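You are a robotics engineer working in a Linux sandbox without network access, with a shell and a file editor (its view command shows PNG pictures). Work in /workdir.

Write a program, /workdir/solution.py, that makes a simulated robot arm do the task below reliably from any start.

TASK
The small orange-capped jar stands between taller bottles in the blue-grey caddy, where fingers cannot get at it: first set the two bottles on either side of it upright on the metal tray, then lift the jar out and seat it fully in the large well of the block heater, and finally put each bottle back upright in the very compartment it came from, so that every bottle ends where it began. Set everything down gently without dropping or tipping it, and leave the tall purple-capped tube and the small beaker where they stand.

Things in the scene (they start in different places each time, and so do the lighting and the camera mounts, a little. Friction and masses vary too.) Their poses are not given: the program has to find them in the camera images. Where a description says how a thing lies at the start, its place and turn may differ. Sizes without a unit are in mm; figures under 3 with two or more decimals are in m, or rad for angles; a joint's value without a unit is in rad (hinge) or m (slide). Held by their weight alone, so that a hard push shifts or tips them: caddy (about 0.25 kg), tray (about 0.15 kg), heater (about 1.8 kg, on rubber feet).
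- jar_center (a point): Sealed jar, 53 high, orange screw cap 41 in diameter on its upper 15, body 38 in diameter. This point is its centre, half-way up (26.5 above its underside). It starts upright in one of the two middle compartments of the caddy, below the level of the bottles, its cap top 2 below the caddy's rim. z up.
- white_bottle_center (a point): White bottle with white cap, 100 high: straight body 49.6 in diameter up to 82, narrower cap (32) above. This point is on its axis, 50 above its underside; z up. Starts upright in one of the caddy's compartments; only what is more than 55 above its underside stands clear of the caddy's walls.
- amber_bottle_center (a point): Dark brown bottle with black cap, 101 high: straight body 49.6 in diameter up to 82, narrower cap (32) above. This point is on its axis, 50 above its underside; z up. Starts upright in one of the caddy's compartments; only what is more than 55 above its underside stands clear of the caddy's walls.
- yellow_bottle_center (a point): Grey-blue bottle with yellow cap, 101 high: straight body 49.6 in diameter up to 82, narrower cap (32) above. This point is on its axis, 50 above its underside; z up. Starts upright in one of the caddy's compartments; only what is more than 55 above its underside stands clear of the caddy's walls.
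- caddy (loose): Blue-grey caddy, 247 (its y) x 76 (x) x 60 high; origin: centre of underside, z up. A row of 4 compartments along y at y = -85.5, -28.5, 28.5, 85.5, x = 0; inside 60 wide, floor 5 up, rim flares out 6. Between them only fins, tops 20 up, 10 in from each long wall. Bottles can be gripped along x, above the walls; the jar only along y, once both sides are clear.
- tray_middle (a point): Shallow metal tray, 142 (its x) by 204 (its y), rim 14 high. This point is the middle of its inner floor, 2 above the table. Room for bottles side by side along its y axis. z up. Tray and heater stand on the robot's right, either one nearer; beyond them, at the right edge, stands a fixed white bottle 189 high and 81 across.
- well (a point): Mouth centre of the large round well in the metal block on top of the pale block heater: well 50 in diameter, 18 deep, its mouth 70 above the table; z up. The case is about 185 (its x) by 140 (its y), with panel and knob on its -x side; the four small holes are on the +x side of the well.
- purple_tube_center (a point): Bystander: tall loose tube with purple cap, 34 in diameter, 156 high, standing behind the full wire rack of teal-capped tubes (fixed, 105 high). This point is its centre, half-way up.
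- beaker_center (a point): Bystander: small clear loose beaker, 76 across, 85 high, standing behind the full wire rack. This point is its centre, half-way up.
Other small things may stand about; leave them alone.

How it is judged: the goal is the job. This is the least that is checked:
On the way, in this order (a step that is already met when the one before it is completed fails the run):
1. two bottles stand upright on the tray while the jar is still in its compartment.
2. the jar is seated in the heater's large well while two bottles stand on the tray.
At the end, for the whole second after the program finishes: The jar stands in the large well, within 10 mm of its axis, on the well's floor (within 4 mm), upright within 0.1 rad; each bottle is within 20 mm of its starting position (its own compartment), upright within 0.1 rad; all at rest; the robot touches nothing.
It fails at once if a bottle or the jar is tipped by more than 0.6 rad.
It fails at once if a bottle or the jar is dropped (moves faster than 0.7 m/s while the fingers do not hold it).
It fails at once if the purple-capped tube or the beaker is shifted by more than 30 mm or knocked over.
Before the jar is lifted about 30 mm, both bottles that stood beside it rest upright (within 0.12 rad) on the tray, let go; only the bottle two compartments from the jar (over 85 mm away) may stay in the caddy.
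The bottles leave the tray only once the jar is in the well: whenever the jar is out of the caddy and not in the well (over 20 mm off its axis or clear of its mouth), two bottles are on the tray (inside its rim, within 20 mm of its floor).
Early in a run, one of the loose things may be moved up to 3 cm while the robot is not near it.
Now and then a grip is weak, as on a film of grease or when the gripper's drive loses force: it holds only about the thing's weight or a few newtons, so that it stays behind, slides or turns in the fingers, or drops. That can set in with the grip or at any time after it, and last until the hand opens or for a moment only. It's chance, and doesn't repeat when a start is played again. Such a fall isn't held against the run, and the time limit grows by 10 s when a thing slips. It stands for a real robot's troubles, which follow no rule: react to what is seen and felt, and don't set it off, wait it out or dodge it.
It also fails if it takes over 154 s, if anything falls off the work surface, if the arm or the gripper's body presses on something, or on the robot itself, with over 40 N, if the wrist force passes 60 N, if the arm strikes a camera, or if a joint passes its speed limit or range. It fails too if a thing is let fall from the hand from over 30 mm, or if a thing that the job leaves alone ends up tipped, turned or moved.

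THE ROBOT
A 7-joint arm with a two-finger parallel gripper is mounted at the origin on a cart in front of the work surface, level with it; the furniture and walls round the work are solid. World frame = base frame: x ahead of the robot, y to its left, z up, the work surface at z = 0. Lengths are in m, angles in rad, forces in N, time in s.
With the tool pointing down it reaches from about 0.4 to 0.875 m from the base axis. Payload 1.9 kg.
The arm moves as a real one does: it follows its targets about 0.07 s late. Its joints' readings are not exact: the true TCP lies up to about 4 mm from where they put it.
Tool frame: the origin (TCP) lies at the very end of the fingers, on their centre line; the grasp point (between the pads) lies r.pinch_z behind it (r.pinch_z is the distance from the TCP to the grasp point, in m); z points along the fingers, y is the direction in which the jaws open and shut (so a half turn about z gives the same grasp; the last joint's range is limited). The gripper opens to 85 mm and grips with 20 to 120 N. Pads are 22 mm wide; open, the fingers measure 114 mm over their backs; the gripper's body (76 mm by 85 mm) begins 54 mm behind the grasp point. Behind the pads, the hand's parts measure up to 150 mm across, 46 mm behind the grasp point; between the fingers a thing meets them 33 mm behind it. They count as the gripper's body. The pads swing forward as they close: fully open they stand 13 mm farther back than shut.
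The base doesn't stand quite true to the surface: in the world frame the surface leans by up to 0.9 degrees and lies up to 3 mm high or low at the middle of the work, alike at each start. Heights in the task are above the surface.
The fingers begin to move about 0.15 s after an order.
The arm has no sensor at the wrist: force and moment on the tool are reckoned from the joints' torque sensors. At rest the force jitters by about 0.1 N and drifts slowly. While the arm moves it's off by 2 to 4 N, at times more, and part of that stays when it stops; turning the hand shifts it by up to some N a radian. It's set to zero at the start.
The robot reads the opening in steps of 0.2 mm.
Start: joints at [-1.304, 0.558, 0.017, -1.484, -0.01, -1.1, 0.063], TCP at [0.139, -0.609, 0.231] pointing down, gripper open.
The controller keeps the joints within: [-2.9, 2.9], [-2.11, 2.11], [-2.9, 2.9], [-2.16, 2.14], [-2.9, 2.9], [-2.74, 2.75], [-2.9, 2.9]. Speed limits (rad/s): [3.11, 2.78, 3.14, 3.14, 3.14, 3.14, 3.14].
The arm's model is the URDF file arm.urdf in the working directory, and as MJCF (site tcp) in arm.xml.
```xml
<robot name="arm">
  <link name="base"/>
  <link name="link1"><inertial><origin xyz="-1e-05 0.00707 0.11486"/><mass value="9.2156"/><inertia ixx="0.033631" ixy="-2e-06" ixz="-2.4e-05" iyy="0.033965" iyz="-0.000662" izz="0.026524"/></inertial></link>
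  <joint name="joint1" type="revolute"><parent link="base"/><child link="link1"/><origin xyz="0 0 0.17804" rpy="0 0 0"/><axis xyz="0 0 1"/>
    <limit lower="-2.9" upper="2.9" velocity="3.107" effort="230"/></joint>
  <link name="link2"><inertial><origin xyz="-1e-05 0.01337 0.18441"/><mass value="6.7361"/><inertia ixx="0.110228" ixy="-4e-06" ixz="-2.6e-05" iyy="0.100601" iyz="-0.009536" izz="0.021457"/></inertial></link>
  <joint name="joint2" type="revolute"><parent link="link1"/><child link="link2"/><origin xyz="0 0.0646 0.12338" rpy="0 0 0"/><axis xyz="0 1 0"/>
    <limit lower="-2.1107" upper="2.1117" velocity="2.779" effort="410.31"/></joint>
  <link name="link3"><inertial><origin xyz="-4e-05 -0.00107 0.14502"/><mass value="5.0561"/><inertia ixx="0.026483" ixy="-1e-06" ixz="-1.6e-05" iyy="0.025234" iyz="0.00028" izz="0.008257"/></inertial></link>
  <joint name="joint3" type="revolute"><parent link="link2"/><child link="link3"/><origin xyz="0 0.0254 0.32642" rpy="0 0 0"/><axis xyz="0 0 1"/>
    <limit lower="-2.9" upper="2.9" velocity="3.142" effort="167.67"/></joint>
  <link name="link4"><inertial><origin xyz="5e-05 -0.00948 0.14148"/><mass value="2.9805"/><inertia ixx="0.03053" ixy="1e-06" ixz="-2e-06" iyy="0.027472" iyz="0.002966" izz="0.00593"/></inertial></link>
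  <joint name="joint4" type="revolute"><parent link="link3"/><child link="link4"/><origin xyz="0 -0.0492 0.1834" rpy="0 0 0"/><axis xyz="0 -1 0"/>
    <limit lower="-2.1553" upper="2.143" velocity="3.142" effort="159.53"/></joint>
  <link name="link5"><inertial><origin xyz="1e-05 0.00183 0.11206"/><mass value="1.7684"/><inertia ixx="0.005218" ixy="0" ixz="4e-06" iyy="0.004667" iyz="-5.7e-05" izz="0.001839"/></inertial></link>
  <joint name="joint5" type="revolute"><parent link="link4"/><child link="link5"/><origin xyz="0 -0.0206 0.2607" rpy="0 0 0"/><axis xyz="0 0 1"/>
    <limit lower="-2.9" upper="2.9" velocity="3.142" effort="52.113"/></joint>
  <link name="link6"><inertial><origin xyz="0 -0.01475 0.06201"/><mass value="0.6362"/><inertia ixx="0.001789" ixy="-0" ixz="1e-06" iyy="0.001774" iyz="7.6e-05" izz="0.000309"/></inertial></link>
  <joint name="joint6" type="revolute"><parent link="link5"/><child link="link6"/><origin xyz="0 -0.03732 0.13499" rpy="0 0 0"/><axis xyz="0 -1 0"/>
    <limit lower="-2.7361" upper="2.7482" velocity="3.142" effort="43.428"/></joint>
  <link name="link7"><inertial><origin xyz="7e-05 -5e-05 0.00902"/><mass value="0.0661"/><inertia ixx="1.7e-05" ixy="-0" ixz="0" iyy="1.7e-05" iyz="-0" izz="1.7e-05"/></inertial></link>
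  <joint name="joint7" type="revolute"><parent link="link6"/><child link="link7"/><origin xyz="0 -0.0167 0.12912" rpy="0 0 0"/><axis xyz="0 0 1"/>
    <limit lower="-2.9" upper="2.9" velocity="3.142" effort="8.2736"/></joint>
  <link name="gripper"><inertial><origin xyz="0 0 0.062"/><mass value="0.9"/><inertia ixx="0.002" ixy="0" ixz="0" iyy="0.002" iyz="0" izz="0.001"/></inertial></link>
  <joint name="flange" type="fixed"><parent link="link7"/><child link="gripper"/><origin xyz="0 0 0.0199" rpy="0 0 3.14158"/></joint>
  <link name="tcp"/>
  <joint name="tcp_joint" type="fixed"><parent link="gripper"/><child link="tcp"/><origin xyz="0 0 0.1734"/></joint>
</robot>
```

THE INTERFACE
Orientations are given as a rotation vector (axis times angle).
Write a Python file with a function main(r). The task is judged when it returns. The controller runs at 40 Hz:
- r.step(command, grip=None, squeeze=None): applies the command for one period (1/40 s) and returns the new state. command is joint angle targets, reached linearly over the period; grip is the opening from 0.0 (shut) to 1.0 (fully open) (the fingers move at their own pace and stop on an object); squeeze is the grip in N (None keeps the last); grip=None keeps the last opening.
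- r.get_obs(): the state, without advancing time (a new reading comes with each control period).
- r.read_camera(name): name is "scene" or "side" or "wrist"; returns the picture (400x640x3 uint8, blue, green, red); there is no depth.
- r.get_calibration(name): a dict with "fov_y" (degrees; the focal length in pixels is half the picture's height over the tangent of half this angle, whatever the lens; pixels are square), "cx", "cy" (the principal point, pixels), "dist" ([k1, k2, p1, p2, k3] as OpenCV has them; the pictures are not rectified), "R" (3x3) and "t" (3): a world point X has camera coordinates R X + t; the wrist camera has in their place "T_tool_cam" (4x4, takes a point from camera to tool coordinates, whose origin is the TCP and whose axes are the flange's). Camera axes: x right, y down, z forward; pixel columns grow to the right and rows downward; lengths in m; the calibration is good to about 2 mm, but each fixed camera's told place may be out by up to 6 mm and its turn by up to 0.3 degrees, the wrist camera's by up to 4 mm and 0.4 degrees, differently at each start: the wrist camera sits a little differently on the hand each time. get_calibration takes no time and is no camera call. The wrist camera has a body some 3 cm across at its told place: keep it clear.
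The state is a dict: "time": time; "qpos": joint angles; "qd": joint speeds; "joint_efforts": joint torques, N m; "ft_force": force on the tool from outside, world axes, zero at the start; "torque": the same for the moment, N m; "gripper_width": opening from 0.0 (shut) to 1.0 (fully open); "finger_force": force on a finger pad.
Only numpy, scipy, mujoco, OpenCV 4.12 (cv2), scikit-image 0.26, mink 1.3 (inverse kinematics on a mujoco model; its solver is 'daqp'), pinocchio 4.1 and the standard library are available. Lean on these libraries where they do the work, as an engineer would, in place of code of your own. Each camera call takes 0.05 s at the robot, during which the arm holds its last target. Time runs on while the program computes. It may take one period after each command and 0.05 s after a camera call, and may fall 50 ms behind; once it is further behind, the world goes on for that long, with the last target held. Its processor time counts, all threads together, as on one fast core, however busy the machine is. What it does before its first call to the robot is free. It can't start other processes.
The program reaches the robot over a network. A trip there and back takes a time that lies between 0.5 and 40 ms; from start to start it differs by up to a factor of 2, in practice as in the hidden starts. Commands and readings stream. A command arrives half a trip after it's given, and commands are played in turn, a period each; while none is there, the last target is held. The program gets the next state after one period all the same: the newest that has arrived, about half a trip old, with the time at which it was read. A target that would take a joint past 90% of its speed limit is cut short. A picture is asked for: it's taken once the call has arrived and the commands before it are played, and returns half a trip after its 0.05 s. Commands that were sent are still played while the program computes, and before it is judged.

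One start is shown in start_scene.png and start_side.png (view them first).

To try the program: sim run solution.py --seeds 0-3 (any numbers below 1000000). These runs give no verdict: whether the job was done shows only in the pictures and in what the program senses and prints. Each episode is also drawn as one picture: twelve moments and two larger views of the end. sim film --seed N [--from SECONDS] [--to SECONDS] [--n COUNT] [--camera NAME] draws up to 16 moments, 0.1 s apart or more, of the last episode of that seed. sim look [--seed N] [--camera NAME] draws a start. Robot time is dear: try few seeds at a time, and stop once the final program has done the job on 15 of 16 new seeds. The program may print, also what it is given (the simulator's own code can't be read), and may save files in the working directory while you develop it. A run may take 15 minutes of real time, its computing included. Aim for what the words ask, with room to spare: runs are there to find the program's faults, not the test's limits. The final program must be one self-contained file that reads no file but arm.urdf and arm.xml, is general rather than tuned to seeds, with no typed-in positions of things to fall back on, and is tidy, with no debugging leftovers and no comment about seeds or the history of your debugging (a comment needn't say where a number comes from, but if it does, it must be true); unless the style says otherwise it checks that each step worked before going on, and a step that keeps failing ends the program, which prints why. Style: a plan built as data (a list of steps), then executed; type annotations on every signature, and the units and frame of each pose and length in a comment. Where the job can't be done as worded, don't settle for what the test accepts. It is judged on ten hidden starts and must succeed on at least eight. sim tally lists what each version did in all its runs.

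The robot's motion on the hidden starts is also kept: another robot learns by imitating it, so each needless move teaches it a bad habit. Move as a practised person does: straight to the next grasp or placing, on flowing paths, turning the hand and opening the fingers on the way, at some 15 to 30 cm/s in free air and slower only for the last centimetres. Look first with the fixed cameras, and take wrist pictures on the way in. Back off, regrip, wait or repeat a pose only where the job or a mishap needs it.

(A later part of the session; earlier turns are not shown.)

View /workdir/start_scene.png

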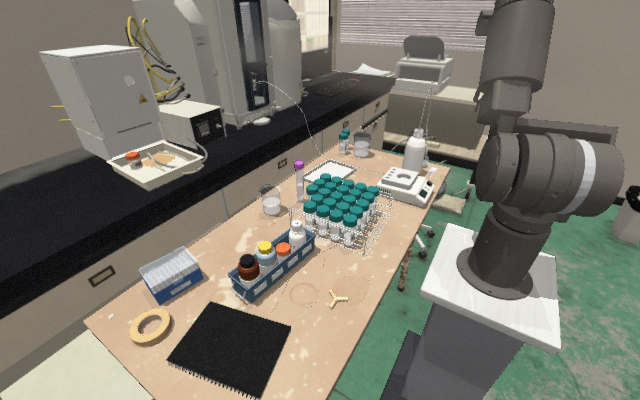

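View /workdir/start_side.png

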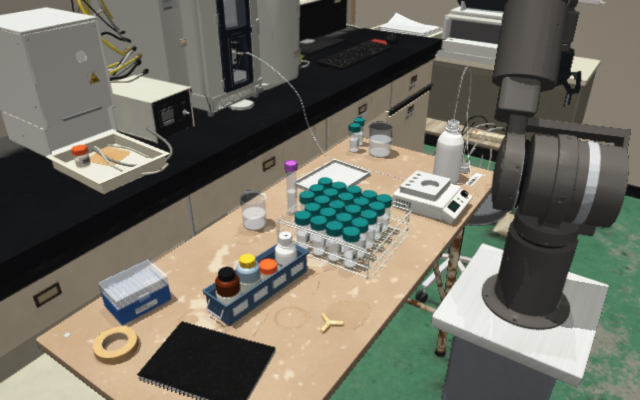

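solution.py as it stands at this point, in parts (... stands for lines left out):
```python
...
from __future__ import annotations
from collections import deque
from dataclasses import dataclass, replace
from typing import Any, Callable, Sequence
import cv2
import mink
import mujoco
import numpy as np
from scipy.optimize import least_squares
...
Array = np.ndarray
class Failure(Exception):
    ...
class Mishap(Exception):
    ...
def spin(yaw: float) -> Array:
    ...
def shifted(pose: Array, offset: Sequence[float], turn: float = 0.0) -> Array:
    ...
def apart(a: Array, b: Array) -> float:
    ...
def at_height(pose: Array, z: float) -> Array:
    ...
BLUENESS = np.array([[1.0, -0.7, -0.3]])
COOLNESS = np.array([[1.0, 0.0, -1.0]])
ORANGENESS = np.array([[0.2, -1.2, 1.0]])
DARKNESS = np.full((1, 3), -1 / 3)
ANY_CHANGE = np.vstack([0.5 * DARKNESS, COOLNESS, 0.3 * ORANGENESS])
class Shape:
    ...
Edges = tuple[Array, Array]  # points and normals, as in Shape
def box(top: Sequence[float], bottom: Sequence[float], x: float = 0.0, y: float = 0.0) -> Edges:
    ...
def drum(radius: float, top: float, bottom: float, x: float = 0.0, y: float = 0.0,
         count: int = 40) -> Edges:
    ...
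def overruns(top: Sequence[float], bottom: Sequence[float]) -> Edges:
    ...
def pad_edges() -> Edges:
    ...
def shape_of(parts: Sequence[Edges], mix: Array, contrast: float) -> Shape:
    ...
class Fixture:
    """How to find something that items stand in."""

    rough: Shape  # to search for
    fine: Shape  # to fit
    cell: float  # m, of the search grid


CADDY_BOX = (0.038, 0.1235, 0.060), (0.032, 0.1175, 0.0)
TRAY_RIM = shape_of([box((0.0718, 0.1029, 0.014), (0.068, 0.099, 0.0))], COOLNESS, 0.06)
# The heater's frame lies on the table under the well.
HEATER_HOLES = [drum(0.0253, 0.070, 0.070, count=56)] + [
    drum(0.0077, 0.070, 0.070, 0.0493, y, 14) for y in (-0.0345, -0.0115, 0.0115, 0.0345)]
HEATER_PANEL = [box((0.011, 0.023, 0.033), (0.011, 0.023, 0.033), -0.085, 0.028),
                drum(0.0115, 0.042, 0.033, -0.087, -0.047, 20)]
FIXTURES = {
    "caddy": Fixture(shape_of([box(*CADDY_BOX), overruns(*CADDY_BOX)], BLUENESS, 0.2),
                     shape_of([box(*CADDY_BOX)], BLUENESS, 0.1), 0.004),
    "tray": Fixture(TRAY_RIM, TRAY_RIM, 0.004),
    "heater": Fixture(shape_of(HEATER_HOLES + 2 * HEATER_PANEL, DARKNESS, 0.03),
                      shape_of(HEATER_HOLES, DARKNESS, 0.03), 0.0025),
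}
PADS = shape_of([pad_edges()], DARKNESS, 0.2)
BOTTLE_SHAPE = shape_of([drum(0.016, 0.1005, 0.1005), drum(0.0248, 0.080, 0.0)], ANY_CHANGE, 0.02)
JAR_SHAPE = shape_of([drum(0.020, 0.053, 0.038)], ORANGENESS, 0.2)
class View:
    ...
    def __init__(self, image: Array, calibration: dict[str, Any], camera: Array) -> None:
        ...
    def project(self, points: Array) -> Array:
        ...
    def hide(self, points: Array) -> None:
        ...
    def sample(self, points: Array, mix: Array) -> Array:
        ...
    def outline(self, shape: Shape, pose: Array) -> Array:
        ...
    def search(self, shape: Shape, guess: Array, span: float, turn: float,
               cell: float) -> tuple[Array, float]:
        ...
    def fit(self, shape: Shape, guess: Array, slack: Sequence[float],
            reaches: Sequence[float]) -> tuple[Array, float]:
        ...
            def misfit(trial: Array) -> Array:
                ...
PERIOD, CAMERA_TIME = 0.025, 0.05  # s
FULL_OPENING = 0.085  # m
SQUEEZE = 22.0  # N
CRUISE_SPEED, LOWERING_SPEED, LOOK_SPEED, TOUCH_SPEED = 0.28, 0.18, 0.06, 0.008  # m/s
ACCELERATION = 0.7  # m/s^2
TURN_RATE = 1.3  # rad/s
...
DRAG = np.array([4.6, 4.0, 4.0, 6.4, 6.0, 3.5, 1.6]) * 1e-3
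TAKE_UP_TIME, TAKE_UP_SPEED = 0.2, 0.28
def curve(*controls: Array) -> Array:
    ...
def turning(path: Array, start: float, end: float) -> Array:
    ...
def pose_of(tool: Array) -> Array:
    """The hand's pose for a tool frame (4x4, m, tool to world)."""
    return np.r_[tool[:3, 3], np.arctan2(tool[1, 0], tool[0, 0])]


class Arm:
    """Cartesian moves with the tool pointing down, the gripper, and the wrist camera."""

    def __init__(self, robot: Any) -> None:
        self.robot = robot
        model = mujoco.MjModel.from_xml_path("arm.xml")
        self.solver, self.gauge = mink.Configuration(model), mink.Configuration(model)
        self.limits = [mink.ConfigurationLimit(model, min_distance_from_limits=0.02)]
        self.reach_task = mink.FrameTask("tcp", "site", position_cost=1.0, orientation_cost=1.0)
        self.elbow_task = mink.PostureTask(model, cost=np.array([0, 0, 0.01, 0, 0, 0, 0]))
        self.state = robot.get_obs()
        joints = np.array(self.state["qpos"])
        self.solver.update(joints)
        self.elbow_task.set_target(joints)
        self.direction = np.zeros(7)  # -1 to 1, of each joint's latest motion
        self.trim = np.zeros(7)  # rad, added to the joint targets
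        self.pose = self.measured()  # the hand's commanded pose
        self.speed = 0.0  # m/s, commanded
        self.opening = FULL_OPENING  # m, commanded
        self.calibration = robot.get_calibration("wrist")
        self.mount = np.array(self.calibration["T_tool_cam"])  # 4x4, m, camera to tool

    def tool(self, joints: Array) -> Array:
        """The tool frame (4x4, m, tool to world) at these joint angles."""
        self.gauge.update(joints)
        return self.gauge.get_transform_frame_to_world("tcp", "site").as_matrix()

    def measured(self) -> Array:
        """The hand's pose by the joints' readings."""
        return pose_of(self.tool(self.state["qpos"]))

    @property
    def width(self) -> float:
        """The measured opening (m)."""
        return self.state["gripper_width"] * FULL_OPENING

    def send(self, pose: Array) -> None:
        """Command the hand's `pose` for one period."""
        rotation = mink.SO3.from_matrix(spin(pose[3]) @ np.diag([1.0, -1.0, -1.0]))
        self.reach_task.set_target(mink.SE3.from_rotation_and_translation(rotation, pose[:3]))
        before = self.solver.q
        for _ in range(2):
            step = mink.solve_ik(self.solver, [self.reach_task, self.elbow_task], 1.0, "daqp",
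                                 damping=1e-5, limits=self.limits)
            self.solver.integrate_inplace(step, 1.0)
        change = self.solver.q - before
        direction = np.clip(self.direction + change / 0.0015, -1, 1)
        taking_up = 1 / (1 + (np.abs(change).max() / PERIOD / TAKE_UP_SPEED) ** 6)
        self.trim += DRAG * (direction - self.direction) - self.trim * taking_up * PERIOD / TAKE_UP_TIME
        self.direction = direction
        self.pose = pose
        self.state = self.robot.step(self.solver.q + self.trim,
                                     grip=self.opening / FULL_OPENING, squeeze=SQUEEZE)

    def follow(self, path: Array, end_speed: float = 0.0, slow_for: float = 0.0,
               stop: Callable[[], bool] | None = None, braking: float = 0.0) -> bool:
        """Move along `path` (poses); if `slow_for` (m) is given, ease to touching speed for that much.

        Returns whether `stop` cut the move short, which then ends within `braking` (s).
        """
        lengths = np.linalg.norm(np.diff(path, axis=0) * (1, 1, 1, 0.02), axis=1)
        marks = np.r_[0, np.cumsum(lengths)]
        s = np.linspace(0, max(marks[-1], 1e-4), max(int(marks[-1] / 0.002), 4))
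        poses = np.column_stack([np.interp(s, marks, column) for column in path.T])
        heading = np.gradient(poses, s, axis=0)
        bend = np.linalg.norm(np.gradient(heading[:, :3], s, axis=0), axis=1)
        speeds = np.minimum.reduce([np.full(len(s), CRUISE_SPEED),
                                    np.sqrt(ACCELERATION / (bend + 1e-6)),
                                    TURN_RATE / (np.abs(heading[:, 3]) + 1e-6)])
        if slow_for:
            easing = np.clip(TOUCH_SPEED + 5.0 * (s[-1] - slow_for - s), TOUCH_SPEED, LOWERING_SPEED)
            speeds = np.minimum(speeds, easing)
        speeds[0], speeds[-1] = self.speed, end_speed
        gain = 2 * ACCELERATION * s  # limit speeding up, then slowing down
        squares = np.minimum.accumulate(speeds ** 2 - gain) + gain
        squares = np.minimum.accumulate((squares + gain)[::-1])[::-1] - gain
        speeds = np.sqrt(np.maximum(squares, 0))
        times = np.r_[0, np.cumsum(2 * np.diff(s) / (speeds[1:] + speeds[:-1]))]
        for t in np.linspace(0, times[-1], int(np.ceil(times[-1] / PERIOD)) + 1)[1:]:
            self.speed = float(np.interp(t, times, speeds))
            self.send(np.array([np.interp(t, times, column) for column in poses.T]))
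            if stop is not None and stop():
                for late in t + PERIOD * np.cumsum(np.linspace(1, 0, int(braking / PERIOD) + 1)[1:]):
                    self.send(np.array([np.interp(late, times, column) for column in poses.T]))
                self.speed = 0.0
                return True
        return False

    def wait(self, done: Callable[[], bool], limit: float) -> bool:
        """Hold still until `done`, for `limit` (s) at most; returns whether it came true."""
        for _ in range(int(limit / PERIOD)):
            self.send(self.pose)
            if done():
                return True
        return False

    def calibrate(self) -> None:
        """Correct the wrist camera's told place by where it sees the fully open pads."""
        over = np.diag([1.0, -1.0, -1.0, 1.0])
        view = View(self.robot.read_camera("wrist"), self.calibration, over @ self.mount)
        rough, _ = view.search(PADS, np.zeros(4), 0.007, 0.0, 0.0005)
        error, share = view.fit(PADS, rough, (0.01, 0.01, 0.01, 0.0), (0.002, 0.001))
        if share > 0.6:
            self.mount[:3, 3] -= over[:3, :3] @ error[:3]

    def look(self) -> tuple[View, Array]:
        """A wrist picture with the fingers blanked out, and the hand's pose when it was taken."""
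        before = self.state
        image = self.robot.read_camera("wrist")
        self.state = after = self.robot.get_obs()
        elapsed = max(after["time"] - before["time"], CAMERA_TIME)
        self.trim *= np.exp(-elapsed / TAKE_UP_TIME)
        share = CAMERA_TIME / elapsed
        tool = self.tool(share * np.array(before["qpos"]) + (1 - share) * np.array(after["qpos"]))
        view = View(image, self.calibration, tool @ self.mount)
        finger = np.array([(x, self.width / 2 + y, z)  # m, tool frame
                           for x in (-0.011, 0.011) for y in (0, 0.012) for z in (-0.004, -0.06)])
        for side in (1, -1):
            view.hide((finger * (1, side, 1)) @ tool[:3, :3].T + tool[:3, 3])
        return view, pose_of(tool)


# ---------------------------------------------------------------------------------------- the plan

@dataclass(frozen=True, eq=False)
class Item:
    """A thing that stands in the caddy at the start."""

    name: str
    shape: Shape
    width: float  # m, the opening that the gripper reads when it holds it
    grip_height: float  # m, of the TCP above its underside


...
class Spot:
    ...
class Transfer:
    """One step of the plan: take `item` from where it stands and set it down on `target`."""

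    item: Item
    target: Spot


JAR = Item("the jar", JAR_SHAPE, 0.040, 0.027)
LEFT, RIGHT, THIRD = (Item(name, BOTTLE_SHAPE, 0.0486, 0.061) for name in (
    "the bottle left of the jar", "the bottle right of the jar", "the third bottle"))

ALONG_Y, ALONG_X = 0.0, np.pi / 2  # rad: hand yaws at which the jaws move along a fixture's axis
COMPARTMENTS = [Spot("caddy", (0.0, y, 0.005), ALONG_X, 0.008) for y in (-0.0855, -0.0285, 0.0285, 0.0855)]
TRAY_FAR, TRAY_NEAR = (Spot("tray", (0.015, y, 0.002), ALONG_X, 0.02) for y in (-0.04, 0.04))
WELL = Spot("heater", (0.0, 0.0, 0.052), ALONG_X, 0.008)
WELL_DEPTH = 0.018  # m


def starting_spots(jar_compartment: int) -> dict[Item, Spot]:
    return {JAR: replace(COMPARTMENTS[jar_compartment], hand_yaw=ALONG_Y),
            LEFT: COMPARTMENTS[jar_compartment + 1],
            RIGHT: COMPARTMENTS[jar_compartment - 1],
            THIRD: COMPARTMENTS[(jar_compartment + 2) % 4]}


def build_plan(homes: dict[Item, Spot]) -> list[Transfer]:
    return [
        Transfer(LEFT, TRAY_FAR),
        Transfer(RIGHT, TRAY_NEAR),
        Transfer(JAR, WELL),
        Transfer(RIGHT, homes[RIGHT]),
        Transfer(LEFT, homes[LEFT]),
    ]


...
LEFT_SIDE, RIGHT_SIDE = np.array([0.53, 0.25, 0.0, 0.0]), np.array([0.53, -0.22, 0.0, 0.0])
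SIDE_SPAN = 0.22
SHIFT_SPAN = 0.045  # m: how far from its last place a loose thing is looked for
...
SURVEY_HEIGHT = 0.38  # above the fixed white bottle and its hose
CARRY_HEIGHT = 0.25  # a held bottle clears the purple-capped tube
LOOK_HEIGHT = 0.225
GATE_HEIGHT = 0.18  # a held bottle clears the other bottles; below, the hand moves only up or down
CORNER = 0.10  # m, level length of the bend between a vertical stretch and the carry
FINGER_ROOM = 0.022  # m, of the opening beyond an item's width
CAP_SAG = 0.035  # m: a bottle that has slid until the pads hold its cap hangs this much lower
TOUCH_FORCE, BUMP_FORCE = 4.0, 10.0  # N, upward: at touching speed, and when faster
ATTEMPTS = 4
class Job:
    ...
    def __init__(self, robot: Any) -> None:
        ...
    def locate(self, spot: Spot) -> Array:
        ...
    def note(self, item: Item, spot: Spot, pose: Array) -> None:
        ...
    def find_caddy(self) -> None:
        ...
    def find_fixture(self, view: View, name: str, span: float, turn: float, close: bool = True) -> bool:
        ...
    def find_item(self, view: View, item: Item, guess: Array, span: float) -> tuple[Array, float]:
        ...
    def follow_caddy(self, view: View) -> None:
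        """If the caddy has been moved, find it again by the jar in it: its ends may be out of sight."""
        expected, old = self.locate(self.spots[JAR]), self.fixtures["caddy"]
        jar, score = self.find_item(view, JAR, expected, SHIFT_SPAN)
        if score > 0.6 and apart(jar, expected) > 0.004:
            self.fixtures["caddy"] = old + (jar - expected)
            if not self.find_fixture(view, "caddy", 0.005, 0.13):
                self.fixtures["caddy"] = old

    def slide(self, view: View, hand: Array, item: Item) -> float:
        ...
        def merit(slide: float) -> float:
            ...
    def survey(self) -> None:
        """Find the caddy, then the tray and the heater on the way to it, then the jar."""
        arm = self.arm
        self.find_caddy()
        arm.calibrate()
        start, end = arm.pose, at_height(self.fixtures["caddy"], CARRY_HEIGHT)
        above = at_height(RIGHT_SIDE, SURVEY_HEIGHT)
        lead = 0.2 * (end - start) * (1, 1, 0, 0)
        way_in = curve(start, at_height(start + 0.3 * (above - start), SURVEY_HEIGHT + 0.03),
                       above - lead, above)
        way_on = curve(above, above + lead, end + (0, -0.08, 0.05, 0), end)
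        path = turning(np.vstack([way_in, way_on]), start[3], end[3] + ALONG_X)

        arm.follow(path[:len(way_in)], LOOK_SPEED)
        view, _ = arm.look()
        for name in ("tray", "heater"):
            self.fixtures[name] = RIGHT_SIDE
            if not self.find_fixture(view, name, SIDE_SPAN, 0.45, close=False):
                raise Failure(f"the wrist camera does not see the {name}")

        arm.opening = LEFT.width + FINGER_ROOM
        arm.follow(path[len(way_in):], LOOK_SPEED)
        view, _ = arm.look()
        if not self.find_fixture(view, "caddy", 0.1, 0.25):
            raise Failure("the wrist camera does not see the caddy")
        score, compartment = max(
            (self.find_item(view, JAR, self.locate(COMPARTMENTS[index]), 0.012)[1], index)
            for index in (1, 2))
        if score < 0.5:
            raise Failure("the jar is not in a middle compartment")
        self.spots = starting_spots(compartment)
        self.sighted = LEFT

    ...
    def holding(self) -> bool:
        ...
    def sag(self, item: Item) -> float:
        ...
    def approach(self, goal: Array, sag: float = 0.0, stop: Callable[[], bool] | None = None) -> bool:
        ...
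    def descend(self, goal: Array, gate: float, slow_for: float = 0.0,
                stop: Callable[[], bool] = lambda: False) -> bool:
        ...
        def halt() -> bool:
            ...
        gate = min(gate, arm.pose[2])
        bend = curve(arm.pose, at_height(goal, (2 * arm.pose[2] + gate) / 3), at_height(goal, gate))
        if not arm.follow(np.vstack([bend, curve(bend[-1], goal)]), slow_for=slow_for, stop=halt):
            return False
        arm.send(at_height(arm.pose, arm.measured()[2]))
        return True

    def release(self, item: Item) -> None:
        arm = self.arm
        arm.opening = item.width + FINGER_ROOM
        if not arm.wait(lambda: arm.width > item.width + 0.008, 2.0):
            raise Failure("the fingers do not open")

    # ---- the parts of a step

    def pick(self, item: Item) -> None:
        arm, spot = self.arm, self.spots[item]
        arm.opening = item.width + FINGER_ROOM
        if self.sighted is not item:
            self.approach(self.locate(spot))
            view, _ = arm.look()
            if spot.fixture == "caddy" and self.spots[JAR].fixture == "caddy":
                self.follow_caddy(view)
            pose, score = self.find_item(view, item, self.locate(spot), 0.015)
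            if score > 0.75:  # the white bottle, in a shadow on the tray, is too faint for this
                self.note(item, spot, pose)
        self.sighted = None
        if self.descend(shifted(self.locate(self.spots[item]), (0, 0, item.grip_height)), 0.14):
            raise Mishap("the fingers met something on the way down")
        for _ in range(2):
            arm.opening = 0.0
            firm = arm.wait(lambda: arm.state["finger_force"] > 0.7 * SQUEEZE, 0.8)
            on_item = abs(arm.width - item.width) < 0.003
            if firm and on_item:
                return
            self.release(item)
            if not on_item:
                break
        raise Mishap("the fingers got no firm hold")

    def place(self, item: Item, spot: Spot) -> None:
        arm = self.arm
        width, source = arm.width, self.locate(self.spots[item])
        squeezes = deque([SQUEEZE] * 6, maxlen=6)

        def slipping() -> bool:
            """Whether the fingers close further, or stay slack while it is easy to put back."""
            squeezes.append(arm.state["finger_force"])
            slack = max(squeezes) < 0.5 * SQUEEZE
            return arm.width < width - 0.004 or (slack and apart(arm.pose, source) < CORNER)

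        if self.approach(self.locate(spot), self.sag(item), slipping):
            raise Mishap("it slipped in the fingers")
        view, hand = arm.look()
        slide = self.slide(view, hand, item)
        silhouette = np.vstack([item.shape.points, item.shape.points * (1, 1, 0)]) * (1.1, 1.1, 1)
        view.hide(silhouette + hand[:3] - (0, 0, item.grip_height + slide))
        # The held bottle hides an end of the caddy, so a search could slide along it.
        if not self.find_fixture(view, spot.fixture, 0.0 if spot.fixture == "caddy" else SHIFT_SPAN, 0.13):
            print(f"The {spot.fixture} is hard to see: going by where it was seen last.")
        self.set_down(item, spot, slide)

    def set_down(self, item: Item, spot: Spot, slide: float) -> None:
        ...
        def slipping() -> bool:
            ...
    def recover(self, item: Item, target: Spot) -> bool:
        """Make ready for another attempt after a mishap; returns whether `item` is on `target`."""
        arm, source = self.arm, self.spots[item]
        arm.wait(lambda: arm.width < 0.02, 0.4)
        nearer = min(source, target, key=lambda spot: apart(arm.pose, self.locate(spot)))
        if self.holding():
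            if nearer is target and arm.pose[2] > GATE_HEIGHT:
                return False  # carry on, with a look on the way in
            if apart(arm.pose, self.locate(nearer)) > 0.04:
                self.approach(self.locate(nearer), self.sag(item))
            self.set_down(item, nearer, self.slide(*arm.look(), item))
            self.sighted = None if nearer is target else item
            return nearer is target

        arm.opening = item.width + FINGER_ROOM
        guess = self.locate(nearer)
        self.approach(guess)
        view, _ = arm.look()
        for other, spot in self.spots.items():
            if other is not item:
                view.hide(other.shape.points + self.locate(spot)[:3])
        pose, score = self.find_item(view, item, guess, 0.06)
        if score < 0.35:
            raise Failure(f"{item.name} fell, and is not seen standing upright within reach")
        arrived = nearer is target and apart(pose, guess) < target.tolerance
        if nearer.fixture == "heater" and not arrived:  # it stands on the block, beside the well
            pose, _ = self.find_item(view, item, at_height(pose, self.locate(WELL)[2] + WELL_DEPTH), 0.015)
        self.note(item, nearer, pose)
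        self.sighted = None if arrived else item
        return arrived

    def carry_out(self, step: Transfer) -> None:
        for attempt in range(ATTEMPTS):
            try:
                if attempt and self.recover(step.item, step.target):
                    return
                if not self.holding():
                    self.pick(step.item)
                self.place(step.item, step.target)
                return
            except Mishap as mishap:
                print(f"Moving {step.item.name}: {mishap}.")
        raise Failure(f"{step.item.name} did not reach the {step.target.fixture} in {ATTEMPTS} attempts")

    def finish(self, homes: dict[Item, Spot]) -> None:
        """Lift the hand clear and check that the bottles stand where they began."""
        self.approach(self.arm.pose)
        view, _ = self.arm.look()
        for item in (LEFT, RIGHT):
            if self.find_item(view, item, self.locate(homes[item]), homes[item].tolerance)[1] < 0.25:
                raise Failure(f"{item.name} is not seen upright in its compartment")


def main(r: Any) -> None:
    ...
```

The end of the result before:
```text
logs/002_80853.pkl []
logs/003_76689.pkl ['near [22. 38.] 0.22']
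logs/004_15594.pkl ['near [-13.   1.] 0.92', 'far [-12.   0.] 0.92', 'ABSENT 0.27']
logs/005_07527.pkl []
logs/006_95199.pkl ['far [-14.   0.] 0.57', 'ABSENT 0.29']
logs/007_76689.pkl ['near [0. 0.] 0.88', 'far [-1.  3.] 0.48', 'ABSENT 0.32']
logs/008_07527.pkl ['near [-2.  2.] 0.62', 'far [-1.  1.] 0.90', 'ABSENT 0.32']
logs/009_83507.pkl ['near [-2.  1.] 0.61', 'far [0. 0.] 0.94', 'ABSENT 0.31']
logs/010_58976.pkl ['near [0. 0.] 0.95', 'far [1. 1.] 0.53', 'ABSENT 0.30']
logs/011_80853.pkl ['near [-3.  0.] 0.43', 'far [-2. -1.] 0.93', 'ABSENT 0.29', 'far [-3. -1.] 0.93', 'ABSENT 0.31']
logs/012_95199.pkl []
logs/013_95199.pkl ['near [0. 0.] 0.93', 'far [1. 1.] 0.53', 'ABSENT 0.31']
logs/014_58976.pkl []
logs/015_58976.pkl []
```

```bash
cd /workdir; python - <<'E'
s=open('solution.py').read()
s=s.replace("    grip_height: float  # m, of the TCP above its underside\n","    grip_height: float  # m, of the TCP above its underside\n    least_score: float  # at which it counts as seen standing upright\n")
s=s.replace("JAR_SHAPE, 0.040, 0.027)","JAR_SHAPE, 0.040, 0.027, 0.55)").replace("BOTTLE_SHAPE, 0.0486, 0.061)","BOTTLE_SHAPE, 0.0486, 0.061, 0.36)")
s=s.replace("if score < 0.35:","if score < item.least_score:").replace("if score > 0.6 and apart","if score > JAR.least_score and apart").replace("if score < 0.5:\n","if score < JAR.least_score:\n")
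s=s.replace('''            if self.find_item(view, item, self.locate(homes[item]), homes[item].tolerance)[1] < 0.25:
''','''            _, score = self.find_item(view, item, self.locate(homes[item]), homes[item].tolerance)
            if score < item.least_score:
''')
s=s.replace('''    def pick(self, item: Item) -> None:
''','''    def pick(self, item: Item) -> None:
        """Go to `item`, looking on the way in, and grip it."""
''').replace('''    def place(self, item: Item, spot: Spot) -> None:
''','''    def place(self, item: Item, spot: Spot) -> None:
        """Carry the held `item` to `spot`, looking on the way in, and set it down."""
''').replace('''    def carry_out(self, step: Transfer) -> None:
''','''    def carry_out(self, step: Transfer) -> None:
        """Do one step of the plan, mending mishaps as long as the attempts last."""
''').replace('''    def release(self, item: Item) -> None:
''','''    def release(self, item: Item) -> None:
        """Open the fingers until they are clear of `item`."""
''').replace('''-> dict[Item, Spot]:
''','''-> dict[Item, Spot]:
    """Where the items stand at the start, given the index of the jar's compartment."""
''').replace('''-> list[Transfer]:
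''','''-> list[Transfer]:
    """The steps of the job, for items that start on `homes`."""
''')
s=s.replace("CADDY_BOX = (","# Outlines: all lengths in m, in each thing's own frame.\nCADDY_BOX = (")
s=s.replace("COMPARTMENTS = [Spot","# Offsets in m, in each fixture's frame.\nCOMPARTMENTS = [Spot")
open('solution.py','w').write(s)
E
sed -n '255,900p' solution.py; awk 'length>110' solution.py
```

```text
# that up within TAKE_UP_TIME (s), but only while all joints are slower than TAKE_UP_SPEED (rad/s).
DRAG = np.array([4.6, 4.0, 4.0, 6.4, 6.0, 3.5, 1.6]) * 1e-3
TAKE_UP_TIME, TAKE_UP_SPEED = 0.2, 0.28


def curve(*controls: Array) -> Array:
    """Poses along the Bezier curve with these control poses."""
    t = np.linspace(0, 1, 61)[:, None]
    points = list(controls)
    while len(points) > 1:
        points = [(1 - t) * a + t * b for a, b in zip(points, points[1:])]
    return points[0]


def turning(path: Array, start: float, end: float) -> Array:
    """`path` with its yaw eased from `start` to `end` (rad) as it travels sideways."""
    travel = np.r_[0, np.cumsum(np.linalg.norm(np.diff(path[:, :2], axis=0), axis=1))]
    share = travel / travel[-1] if travel[-1] > 0.005 else np.linspace(0, 1, len(path))
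    return np.c_[path[:, :3], start + (end - start) * share * share * (3 - 2 * share)]


def pose_of(tool: Array) -> Array:
    """The hand's pose for a tool frame (4x4, m, tool to world)."""
    return np.r_[tool[:3, 3], np.arctan2(tool[1, 0], tool[0, 0])]


class Arm:
    """Cartesian moves with the tool pointing down, the gripper, and the wrist camera."""

    def __init__(self, robot: Any) -> None:
        self.robot = robot
        model = mujoco.MjModel.from_xml_path("arm.xml")
        self.solver, self.gauge = mink.Configuration(model), mink.Configuration(model)
        self.limits = [mink.ConfigurationLimit(model, min_distance_from_limits=0.02)]
        self.reach_task = mink.FrameTask("tcp", "site", position_cost=1.0, orientation_cost=1.0)
        self.elbow_task = mink.PostureTask(model, cost=np.array([0, 0, 0.01, 0, 0, 0, 0]))
        self.state = robot.get_obs()
        joints = np.array(self.state["qpos"])
        self.solver.update(joints)
        self.elbow_task.set_target(joints)
        self.direction = np.zeros(7)  # -1 to 1, of each joint's latest motion
        self.trim = np.zeros(7)  # rad, added to the joint targets
        self.pose = self.measured()  # the hand's commanded pose
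        self.speed = 0.0  # m/s, commanded
        self.opening = FULL_OPENING  # m, commanded
        self.calibration = robot.get_calibration("wrist")
        self.mount = np.array(self.calibration["T_tool_cam"])  # 4x4, m, camera to tool

    def tool(self, joints: Array) -> Array:
        """The tool frame (4x4, m, tool to world) at these joint angles."""
        self.gauge.update(joints)
        return self.gauge.get_transform_frame_to_world("tcp", "site").as_matrix()

    def measured(self) -> Array:
        """The hand's pose by the joints' readings."""
        return pose_of(self.tool(self.state["qpos"]))

    @property
    def width(self) -> float:
        """The measured opening (m)."""
        return self.state["gripper_width"] * FULL_OPENING

    def send(self, pose: Array) -> None:
        """Command the hand's `pose` for one period."""
        rotation = mink.SO3.from_matrix(spin(pose[3]) @ np.diag([1.0, -1.0, -1.0]))
        self.reach_task.set_target(mink.SE3.from_rotation_and_translation(rotation, pose[:3]))
        before = self.solver.q
        for _ in range(2):
            step = mink.solve_ik(self.solver, [self.reach_task, self.elbow_task], 1.0, "daqp",
                                 damping=1e-5, limits=self.limits)
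            self.solver.integrate_inplace(step, 1.0)
        change = self.solver.q - before
        direction = np.clip(self.direction + change / 0.0015, -1, 1)
        taking_up = 1 / (1 + (np.abs(change).max() / PERIOD / TAKE_UP_SPEED) ** 6)
        self.trim += DRAG * (direction - self.direction) - self.trim * taking_up * PERIOD / TAKE_UP_TIME
        self.direction = direction
        self.pose = pose
        self.state = self.robot.step(self.solver.q + self.trim,
                                     grip=self.opening / FULL_OPENING, squeeze=SQUEEZE)

    def follow(self, path: Array, end_speed: float = 0.0, slow_for: float = 0.0,
               stop: Callable[[], bool] | None = None, braking: float = 0.0) -> bool:
        """Move along `path` (poses); if `slow_for` (m) is given, ease to touching speed for that much.

        Returns whether `stop` cut the move short, which then ends within `braking` (s).
        """
        lengths = np.linalg.norm(np.diff(path, axis=0) * (1, 1, 1, 0.02), axis=1)
        marks = np.r_[0, np.cumsum(lengths)]
        s = np.linspace(0, max(marks[-1], 1e-4), max(int(marks[-1] / 0.002), 4))
        poses = np.column_stack([np.interp(s, marks, column) for column in path.T])
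        heading = np.gradient(poses, s, axis=0)
        bend = np.linalg.norm(np.gradient(heading[:, :3], s, axis=0), axis=1)
        speeds = np.minimum.reduce([np.full(len(s), CRUISE_SPEED),
                                    np.sqrt(ACCELERATION / (bend + 1e-6)),
                                    TURN_RATE / (np.abs(heading[:, 3]) + 1e-6)])
        if slow_for:
            easing = np.clip(TOUCH_SPEED + 5.0 * (s[-1] - slow_for - s), TOUCH_SPEED, LOWERING_SPEED)
            speeds = np.minimum(speeds, easing)
        speeds[0], speeds[-1] = self.speed, end_speed
        gain = 2 * ACCELERATION * s  # limit speeding up, then slowing down
        squares = np.minimum.accumulate(speeds ** 2 - gain) + gain
        squares = np.minimum.accumulate((squares + gain)[::-1])[::-1] - gain
        speeds = np.sqrt(np.maximum(squares, 0))
        times = np.r_[0, np.cumsum(2 * np.diff(s) / (speeds[1:] + speeds[:-1]))]
        for t in np.linspace(0, times[-1], int(np.ceil(times[-1] / PERIOD)) + 1)[1:]:
            self.speed = float(np.interp(t, times, speeds))
            self.send(np.array([np.interp(t, times, column) for column in poses.T]))
            if stop is not None and stop():
                for late in t + PERIOD * np.cumsum(np.linspace(1, 0, int(braking / PERIOD) + 1)[1:]):
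                    self.send(np.array([np.interp(late, times, column) for column in poses.T]))
                self.speed = 0.0
                return True
        return False

    def wait(self, done: Callable[[], bool], limit: float) -> bool:
        """Hold still until `done`, for `limit` (s) at most; returns whether it came true."""
        for _ in range(int(limit / PERIOD)):
            self.send(self.pose)
            if done():
                return True
        return False

    def calibrate(self) -> None:
        """Correct the wrist camera's told place by where it sees the fully open pads."""
        over = np.diag([1.0, -1.0, -1.0, 1.0])
        view = View(self.robot.read_camera("wrist"), self.calibration, over @ self.mount)
        rough, _ = view.search(PADS, np.zeros(4), 0.007, 0.0, 0.0005)
        error, share = view.fit(PADS, rough, (0.01, 0.01, 0.01, 0.0), (0.002, 0.001))
        if share > 0.6:
            self.mount[:3, 3] -= over[:3, :3] @ error[:3]

    def look(self) -> tuple[View, Array]:
        """A wrist picture with the fingers blanked out, and the hand's pose when it was taken."""
        before = self.state
        image = self.robot.read_camera("wrist")
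        self.state = after = self.robot.get_obs()
        elapsed = max(after["time"] - before["time"], CAMERA_TIME)
        self.trim *= np.exp(-elapsed / TAKE_UP_TIME)
        share = CAMERA_TIME / elapsed
        tool = self.tool(share * np.array(before["qpos"]) + (1 - share) * np.array(after["qpos"]))
        view = View(image, self.calibration, tool @ self.mount)
        finger = np.array([(x, self.width / 2 + y, z)  # m, tool frame
                           for x in (-0.011, 0.011) for y in (0, 0.012) for z in (-0.004, -0.06)])
        for side in (1, -1):
            view.hide((finger * (1, side, 1)) @ tool[:3, :3].T + tool[:3, 3])
        return view, pose_of(tool)


# ---------------------------------------------------------------------------------------- the plan

@dataclass(frozen=True, eq=False)
class Item:
    """A thing that stands in the caddy at the start."""

    name: str
    shape: Shape
    width: float  # m, the opening that the gripper reads when it holds it
    grip_height: float  # m, of the TCP above its underside
    least_score: float  # at which it counts as seen standing upright


@dataclass(frozen=True)
class Spot:
    """A place for an item to stand."""

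    fixture: str
    offset: tuple[float, float, float]  # m, of the item's underside, in the fixture's frame
    hand_yaw: float  # rad, of the hand, from the fixture's yaw
    tolerance: float  # m, sideways: an item that near counts as standing there


@dataclass(frozen=True)
class Transfer:
    """One step of the plan: take `item` from where it stands and set it down on `target`."""

    item: Item
    target: Spot


JAR = Item("the jar", JAR_SHAPE, 0.040, 0.027, 0.55)
LEFT, RIGHT, THIRD = (Item(name, BOTTLE_SHAPE, 0.0486, 0.061, 0.36) for name in (
    "the bottle left of the jar", "the bottle right of the jar", "the third bottle"))

ALONG_Y, ALONG_X = 0.0, np.pi / 2  # rad: hand yaws at which the jaws move along a fixture's axis
# Offsets in m, in each fixture's frame.
COMPARTMENTS = [Spot("caddy", (0.0, y, 0.005), ALONG_X, 0.008) for y in (-0.0855, -0.0285, 0.0285, 0.0855)]
TRAY_FAR, TRAY_NEAR = (Spot("tray", (0.015, y, 0.002), ALONG_X, 0.02) for y in (-0.04, 0.04))
WELL = Spot("heater", (0.0, 0.0, 0.052), ALONG_X, 0.008)
WELL_DEPTH = 0.018  # m


def starting_spots(jar_compartment: int) -> dict[Item, Spot]:
    """Where the items stand at the start, given the index of the jar's compartment."""
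    return {JAR: replace(COMPARTMENTS[jar_compartment], hand_yaw=ALONG_Y),
            LEFT: COMPARTMENTS[jar_compartment + 1],
            RIGHT: COMPARTMENTS[jar_compartment - 1],
            THIRD: COMPARTMENTS[(jar_compartment + 2) % 4]}


def build_plan(homes: dict[Item, Spot]) -> list[Transfer]:
    """The steps of the job, for items that start on `homes`."""
    return [
        Transfer(LEFT, TRAY_FAR),
        Transfer(RIGHT, TRAY_NEAR),
        Transfer(JAR, WELL),
        Transfer(RIGHT, homes[RIGHT]),
        Transfer(LEFT, homes[LEFT]),
    ]


# ---------------------------------------------------------------------------------------- the job

# The regions searched for the caddy, and for the tray and the heater: their middles (poses) and
# half their width (m).
LEFT_SIDE, RIGHT_SIDE = np.array([0.53, 0.25, 0.0, 0.0]), np.array([0.53, -0.22, 0.0, 0.0])
SIDE_SPAN = 0.22
SHIFT_SPAN = 0.045  # m: how far from its last place a loose thing is looked for

# Heights of the TCP (m, world z).
SURVEY_HEIGHT = 0.38  # above the fixed white bottle and its hose
CARRY_HEIGHT = 0.25  # a held bottle clears the purple-capped tube
LOOK_HEIGHT = 0.225
GATE_HEIGHT = 0.18  # a held bottle clears the other bottles; below, the hand moves only up or down

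CORNER = 0.10  # m, level length of the bend between a vertical stretch and the carry
FINGER_ROOM = 0.022  # m, of the opening beyond an item's width
CAP_SAG = 0.035  # m: a bottle that has slid until the pads hold its cap hangs this much lower
TOUCH_FORCE, BUMP_FORCE = 4.0, 10.0  # N, upward: at touching speed, and when faster
ATTEMPTS = 4


class Job:
    """What is known of the scene, and the moves that carry out the plan."""

    def __init__(self, robot: Any) -> None:
        self.robot = robot
        self.arm = Arm(robot)
        self.fixtures: dict[str, Array] = {}  # their poses
        self.levelled: set[str] = set()  # fixtures whose height has been measured from close by
        self.spots: dict[Item, Spot] = {}  # where each item stands, or last stood
        self.sighted: Item | None = None  # the item that the hand is over and has just seen

    def locate(self, spot: Spot) -> Array:
        """The pose of an item on `spot`, with the yaw of the hand that grips it."""
        return shifted(self.fixtures[spot.fixture], spot.offset, spot.hand_yaw)

    def note(self, item: Item, spot: Spot, pose: Array) -> None:
        """Remember that `item` stands at `pose`, on or near `spot`."""
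        fixture = self.fixtures[spot.fixture]
        self.spots[item] = replace(spot, offset=tuple(spin(-fixture[3]) @ (pose - fixture)[:3]))

    # ---- seeing

    def find_caddy(self) -> None:
        """Find the caddy roughly, with the fixed cameras."""
        sightings = []
        for name in ("scene", "side"):
            calibration = self.robot.get_calibration(name)
            to_camera = np.vstack([np.c_[calibration["R"], calibration["t"]], (0, 0, 0, 1)])
            view = View(self.robot.read_camera(name), calibration, np.linalg.inv(to_camera))
            sightings.append(view.search(FIXTURES["caddy"].rough, LEFT_SIDE, SIDE_SPAN, 0.9, 0.005))
        self.fixtures["caddy"], score = max(sightings, key=lambda sighting: sighting[1])
        if score < 0.2:
            raise Failure("the fixed cameras do not see the caddy")

    def find_fixture(self, view: View, name: str, span: float, turn: float, close: bool = True) -> bool:
        """Measure a fixture within `span` (m) and `turn` (rad) of its last pose; whether it was seen.

        Its height is taken from the first `close` view only, so that it agrees with later touches.
        """
        fixture, pose = FIXTURES[name], self.fixtures[name]
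        if span:
            pose, _ = view.search(fixture.rough, pose, span, turn, fixture.cell)
        sideways = 0.01 if span else 0.001
        upward = 0.003 if close and name not in self.levelled else 0.0
        pose, share = view.fit(fixture.fine, pose, (sideways, sideways, upward, 0.1), (0.005, 0.002))
        if share < 0.55:
            return False
        self.fixtures[name] = pose
        if close:
            self.levelled.add(name)
        return True

    def find_item(self, view: View, item: Item, guess: Array, span: float) -> tuple[Array, float]:
        """The pose of an upright `item` within `span` (m) of the pose `guess`, and its score."""
        pose, score = view.search(item.shape, guess, span, 0.0, 0.001)
        return view.fit(item.shape, pose, (0.001, 0.001, 0.0, 0.0), (0.0015,))[0], score

    def follow_caddy(self, view: View) -> None:
        """If the caddy has been moved, find it again by the jar in it: its ends may be out of sight."""
        expected, old = self.locate(self.spots[JAR]), self.fixtures["caddy"]
        jar, score = self.find_item(view, JAR, expected, SHIFT_SPAN)
        if score > JAR.least_score and apart(jar, expected) > 0.004:
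            self.fixtures["caddy"] = old + (jar - expected)
            if not self.find_fixture(view, "caddy", 0.005, 0.13):
                self.fixtures["caddy"] = old

    def slide(self, view: View, hand: Array, item: Item) -> float:
        """How much lower (m) the held `item` hangs than where it was gripped."""
        def merit(slide: float) -> float:
            pose = shifted(hand, (0, 0, -item.grip_height - slide))
            return view.search(item.shape, pose, 0.0015, 0.0, 0.001)[1] - 2.0 * abs(slide)

        least, most = (0.018, 0.043) if self.sag(item) else (-0.009, 0.028)
        return float(max(np.arange(least, most, 0.003), key=merit))

    def survey(self) -> None:
        """Find the caddy, then the tray and the heater on the way to it, then the jar."""
        arm = self.arm
        self.find_caddy()
        arm.calibrate()
        start, end = arm.pose, at_height(self.fixtures["caddy"], CARRY_HEIGHT)
        above = at_height(RIGHT_SIDE, SURVEY_HEIGHT)
        lead = 0.2 * (end - start) * (1, 1, 0, 0)
        way_in = curve(start, at_height(start + 0.3 * (above - start), SURVEY_HEIGHT + 0.03),
                       above - lead, above)
        way_on = curve(above, above + lead, end + (0, -0.08, 0.05, 0), end)
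        path = turning(np.vstack([way_in, way_on]), start[3], end[3] + ALONG_X)

        arm.follow(path[:len(way_in)], LOOK_SPEED)
        view, _ = arm.look()
        for name in ("tray", "heater"):
            self.fixtures[name] = RIGHT_SIDE
            if not self.find_fixture(view, name, SIDE_SPAN, 0.45, close=False):
                raise Failure(f"the wrist camera does not see the {name}")

        arm.opening = LEFT.width + FINGER_ROOM
        arm.follow(path[len(way_in):], LOOK_SPEED)
        view, _ = arm.look()
        if not self.find_fixture(view, "caddy", 0.1, 0.25):
            raise Failure("the wrist camera does not see the caddy")
        score, compartment = max(
            (self.find_item(view, JAR, self.locate(COMPARTMENTS[index]), 0.012)[1], index)
            for index in (1, 2))
        if score < JAR.least_score:
            raise Failure("the jar is not in a middle compartment")
        self.spots = starting_spots(compartment)
        self.sighted = LEFT

    # ---- moving

    def holding(self) -> bool:
        return self.arm.opening == 0.0 and self.arm.width > 0.02

    def sag(self, item: Item) -> float:
        """The extra clearance (m) that the held `item` needs if it has slid off its full width."""
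        return CAP_SAG if self.arm.width < item.width - 0.004 else 0.0

    def approach(self, goal: Array, sag: float = 0.0, stop: Callable[[], bool] | None = None) -> bool:
        """Go up, across, and part of the way down to look at the pose `goal`, all `sag` (m) higher.

        Returns whether `stop` cut the move short.
        """
        start = self.arm.pose
        gate = at_height(start, max(start[2], GATE_HEIGHT + sag))
        if apart(start, goal) < 0.04:
            path = np.vstack([curve(start, gate), curve(gate, at_height(goal, LOOK_HEIGHT + sag))])
            return self.arm.follow(path, stop=stop, braking=0.15)
        bend = (goal - start) * (1, 1, 0, 0) * min(CORNER / apart(start, goal), 0.5)
        first, second = at_height(start, CARRY_HEIGHT + sag), at_height(goal, CARRY_HEIGHT + sag)
        down = curve(second - bend, second, at_height(goal, GATE_HEIGHT + sag))
        path = np.vstack([curve(start, gate), curve(gate, first, first + bend),
                          down[down[:, 2] >= LOOK_HEIGHT + sag]])
        return self.arm.follow(turning(path, start[3], goal[3]), LOOK_SPEED, stop=stop, braking=0.15)

    def descend(self, goal: Array, gate: float, slow_for: float = 0.0,
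                stop: Callable[[], bool] = lambda: False) -> bool:
        """Get over the pose `goal` by the height `gate` (m, world z), then go down to it.

        The last `slow_for` (m) are at touching speed. Halts, and returns True, at a touch or on `stop`.
        """
        arm = self.arm
        forces = deque([arm.state["ft_force"][2]] * 16, maxlen=16)

        def halt() -> bool:
            forces.append(arm.state["ft_force"][2])
            limit = TOUCH_FORCE if arm.speed < 0.03 else BUMP_FORCE
            return stop() or forces[-1] - np.median(forces) > limit

        gate = min(gate, arm.pose[2])
        bend = curve(arm.pose, at_height(goal, (2 * arm.pose[2] + gate) / 3), at_height(goal, gate))
        if not arm.follow(np.vstack([bend, curve(bend[-1], goal)]), slow_for=slow_for, stop=halt):
            return False
        arm.send(at_height(arm.pose, arm.measured()[2]))
        return True

    def release(self, item: Item) -> None:
        """Open the fingers until they are clear of `item`."""
        arm = self.arm
        arm.opening = item.width + FINGER_ROOM
        if not arm.wait(lambda: arm.width > item.width + 0.008, 2.0):
            raise Failure("the fingers do not open")

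    # ---- the parts of a step

    def pick(self, item: Item) -> None:
        """Go to `item`, looking on the way in, and grip it."""
        arm, spot = self.arm, self.spots[item]
        arm.opening = item.width + FINGER_ROOM
        if self.sighted is not item:
            self.approach(self.locate(spot))
            view, _ = arm.look()
            if spot.fixture == "caddy" and self.spots[JAR].fixture == "caddy":
                self.follow_caddy(view)
            pose, score = self.find_item(view, item, self.locate(spot), 0.015)
            if score > 0.75:  # the white bottle, in a shadow on the tray, is too faint for this
                self.note(item, spot, pose)
        self.sighted = None
        if self.descend(shifted(self.locate(self.spots[item]), (0, 0, item.grip_height)), 0.14):
            raise Mishap("the fingers met something on the way down")
        for _ in range(2):
            arm.opening = 0.0
            firm = arm.wait(lambda: arm.state["finger_force"] > 0.7 * SQUEEZE, 0.8)
            on_item = abs(arm.width - item.width) < 0.003
            if firm and on_item:
                return
            self.release(item)
            if not on_item:
                break
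        raise Mishap("the fingers got no firm hold")

    def place(self, item: Item, spot: Spot) -> None:
        """Carry the held `item` to `spot`, looking on the way in, and set it down."""
        arm = self.arm
        width, source = arm.width, self.locate(self.spots[item])
        squeezes = deque([SQUEEZE] * 6, maxlen=6)

        def slipping() -> bool:
            """Whether the fingers close further, or stay slack while it is easy to put back."""
            squeezes.append(arm.state["finger_force"])
            slack = max(squeezes) < 0.5 * SQUEEZE
            return arm.width < width - 0.004 or (slack and apart(arm.pose, source) < CORNER)

        if self.approach(self.locate(spot), self.sag(item), slipping):
            raise Mishap("it slipped in the fingers")
        view, hand = arm.look()
        slide = self.slide(view, hand, item)
        silhouette = np.vstack([item.shape.points, item.shape.points * (1, 1, 0)]) * (1.1, 1.1, 1)
        view.hide(silhouette + hand[:3] - (0, 0, item.grip_height + slide))
        # The held bottle hides an end of the caddy, so a search could slide along it.
        if not self.find_fixture(view, spot.fixture, 0.0 if spot.fixture == "caddy" else SHIFT_SPAN, 0.13):
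            print(f"The {spot.fixture} is hard to see: going by where it was seen last.")
        self.set_down(item, spot, slide)

    def set_down(self, item: Item, spot: Spot, slide: float) -> None:
        """Lower `item`, hanging `slide` (m) low, until it touches `spot`, and let go."""
        arm = self.arm
        goal = shifted(self.locate(spot), (0, 0, item.grip_height))
        slide = slide if slide > 0.004 else 0.0
        early, late = slide + (0.007 if slide else 0.003), 0.008  # m, about the expected touch
        width, squeeze = arm.width, arm.state["finger_force"]
        slipped = False

        def slipping() -> bool:
            """Whether it may be falling: the hand must not come down on top of it."""
            nonlocal slipped
            slipped = arm.width < width - 0.002 or arm.state["finger_force"] < 0.5 * squeeze
            return slipped

        touched = self.descend(shifted(goal, (0, 0, -late)), GATE_HEIGHT + slide, early + late, slipping)
        if slipped:
            raise Mishap("it slipped in the fingers on the way down")
        height = arm.measured()[2] - goal[2]
        if height > early + 0.003 and height - self.slide(*arm.look(), item) > 0.006:
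            self.approach(goal, slide)
            raise Mishap("it met something above its place")
        self.release(item)
        felt = height if touched and not slide and abs(height) < 0.007 else 0.0
        self.note(item, spot, shifted(self.locate(spot), (0, 0, felt)))

    def recover(self, item: Item, target: Spot) -> bool:
        """Make ready for another attempt after a mishap; returns whether `item` is on `target`."""
        arm, source = self.arm, self.spots[item]
        arm.wait(lambda: arm.width < 0.02, 0.4)
        nearer = min(source, target, key=lambda spot: apart(arm.pose, self.locate(spot)))
        if self.holding():
            if nearer is target and arm.pose[2] > GATE_HEIGHT:
                return False  # carry on, with a look on the way in
            if apart(arm.pose, self.locate(nearer)) > 0.04:
                self.approach(self.locate(nearer), self.sag(item))
            self.set_down(item, nearer, self.slide(*arm.look(), item))
            self.sighted = None if nearer is target else item
            return nearer is target

        arm.opening = item.width + FINGER_ROOM
        guess = self.locate(nearer)
        self.approach(guess)
        view, _ = arm.look()
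        for other, spot in self.spots.items():
            if other is not item:
                view.hide(other.shape.points + self.locate(spot)[:3])
        pose, score = self.find_item(view, item, guess, 0.06)
        if score < item.least_score:
            raise Failure(f"{item.name} fell, and is not seen standing upright within reach")
        arrived = nearer is target and apart(pose, guess) < target.tolerance
        if nearer.fixture == "heater" and not arrived:  # it stands on the block, beside the well
            pose, _ = self.find_item(view, item, at_height(pose, self.locate(WELL)[2] + WELL_DEPTH), 0.015)
        self.note(item, nearer, pose)
        self.sighted = None if arrived else item
        return arrived

    def carry_out(self, step: Transfer) -> None:
        """Do one step of the plan, mending mishaps as long as the attempts last."""
        for attempt in range(ATTEMPTS):
            try:
                if attempt and self.recover(step.item, step.target):
                    return
                if not self.holding():
                    self.pick(step.item)
                self.place(step.item, step.target)
                return
            except Mishap as mishap:
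                print(f"Moving {step.item.name}: {mishap}.")
        raise Failure(f"{step.item.name} did not reach the {step.target.fixture} in {ATTEMPTS} attempts")

    def finish(self, homes: dict[Item, Spot]) -> None:
        """Lift the hand clear and check that the bottles stand where they began."""
        self.approach(self.arm.pose)
        view, _ = self.arm.look()
        for item in (LEFT, RIGHT):
            _, score = self.find_item(view, item, self.locate(homes[item]), homes[item].tolerance)
            if score < item.least_score:
                raise Failure(f"{item.name} is not seen upright in its compartment")


def main(r: Any) -> None:
    job = Job(r)
    try:
        job.survey()
        homes = dict(job.spots)
        for step in build_plan(homes):
            job.carry_out(step)
        job.finish(homes)
        print("Done.")
    except Failure as failure:
        print(f"Stopped: {failure}.")
```

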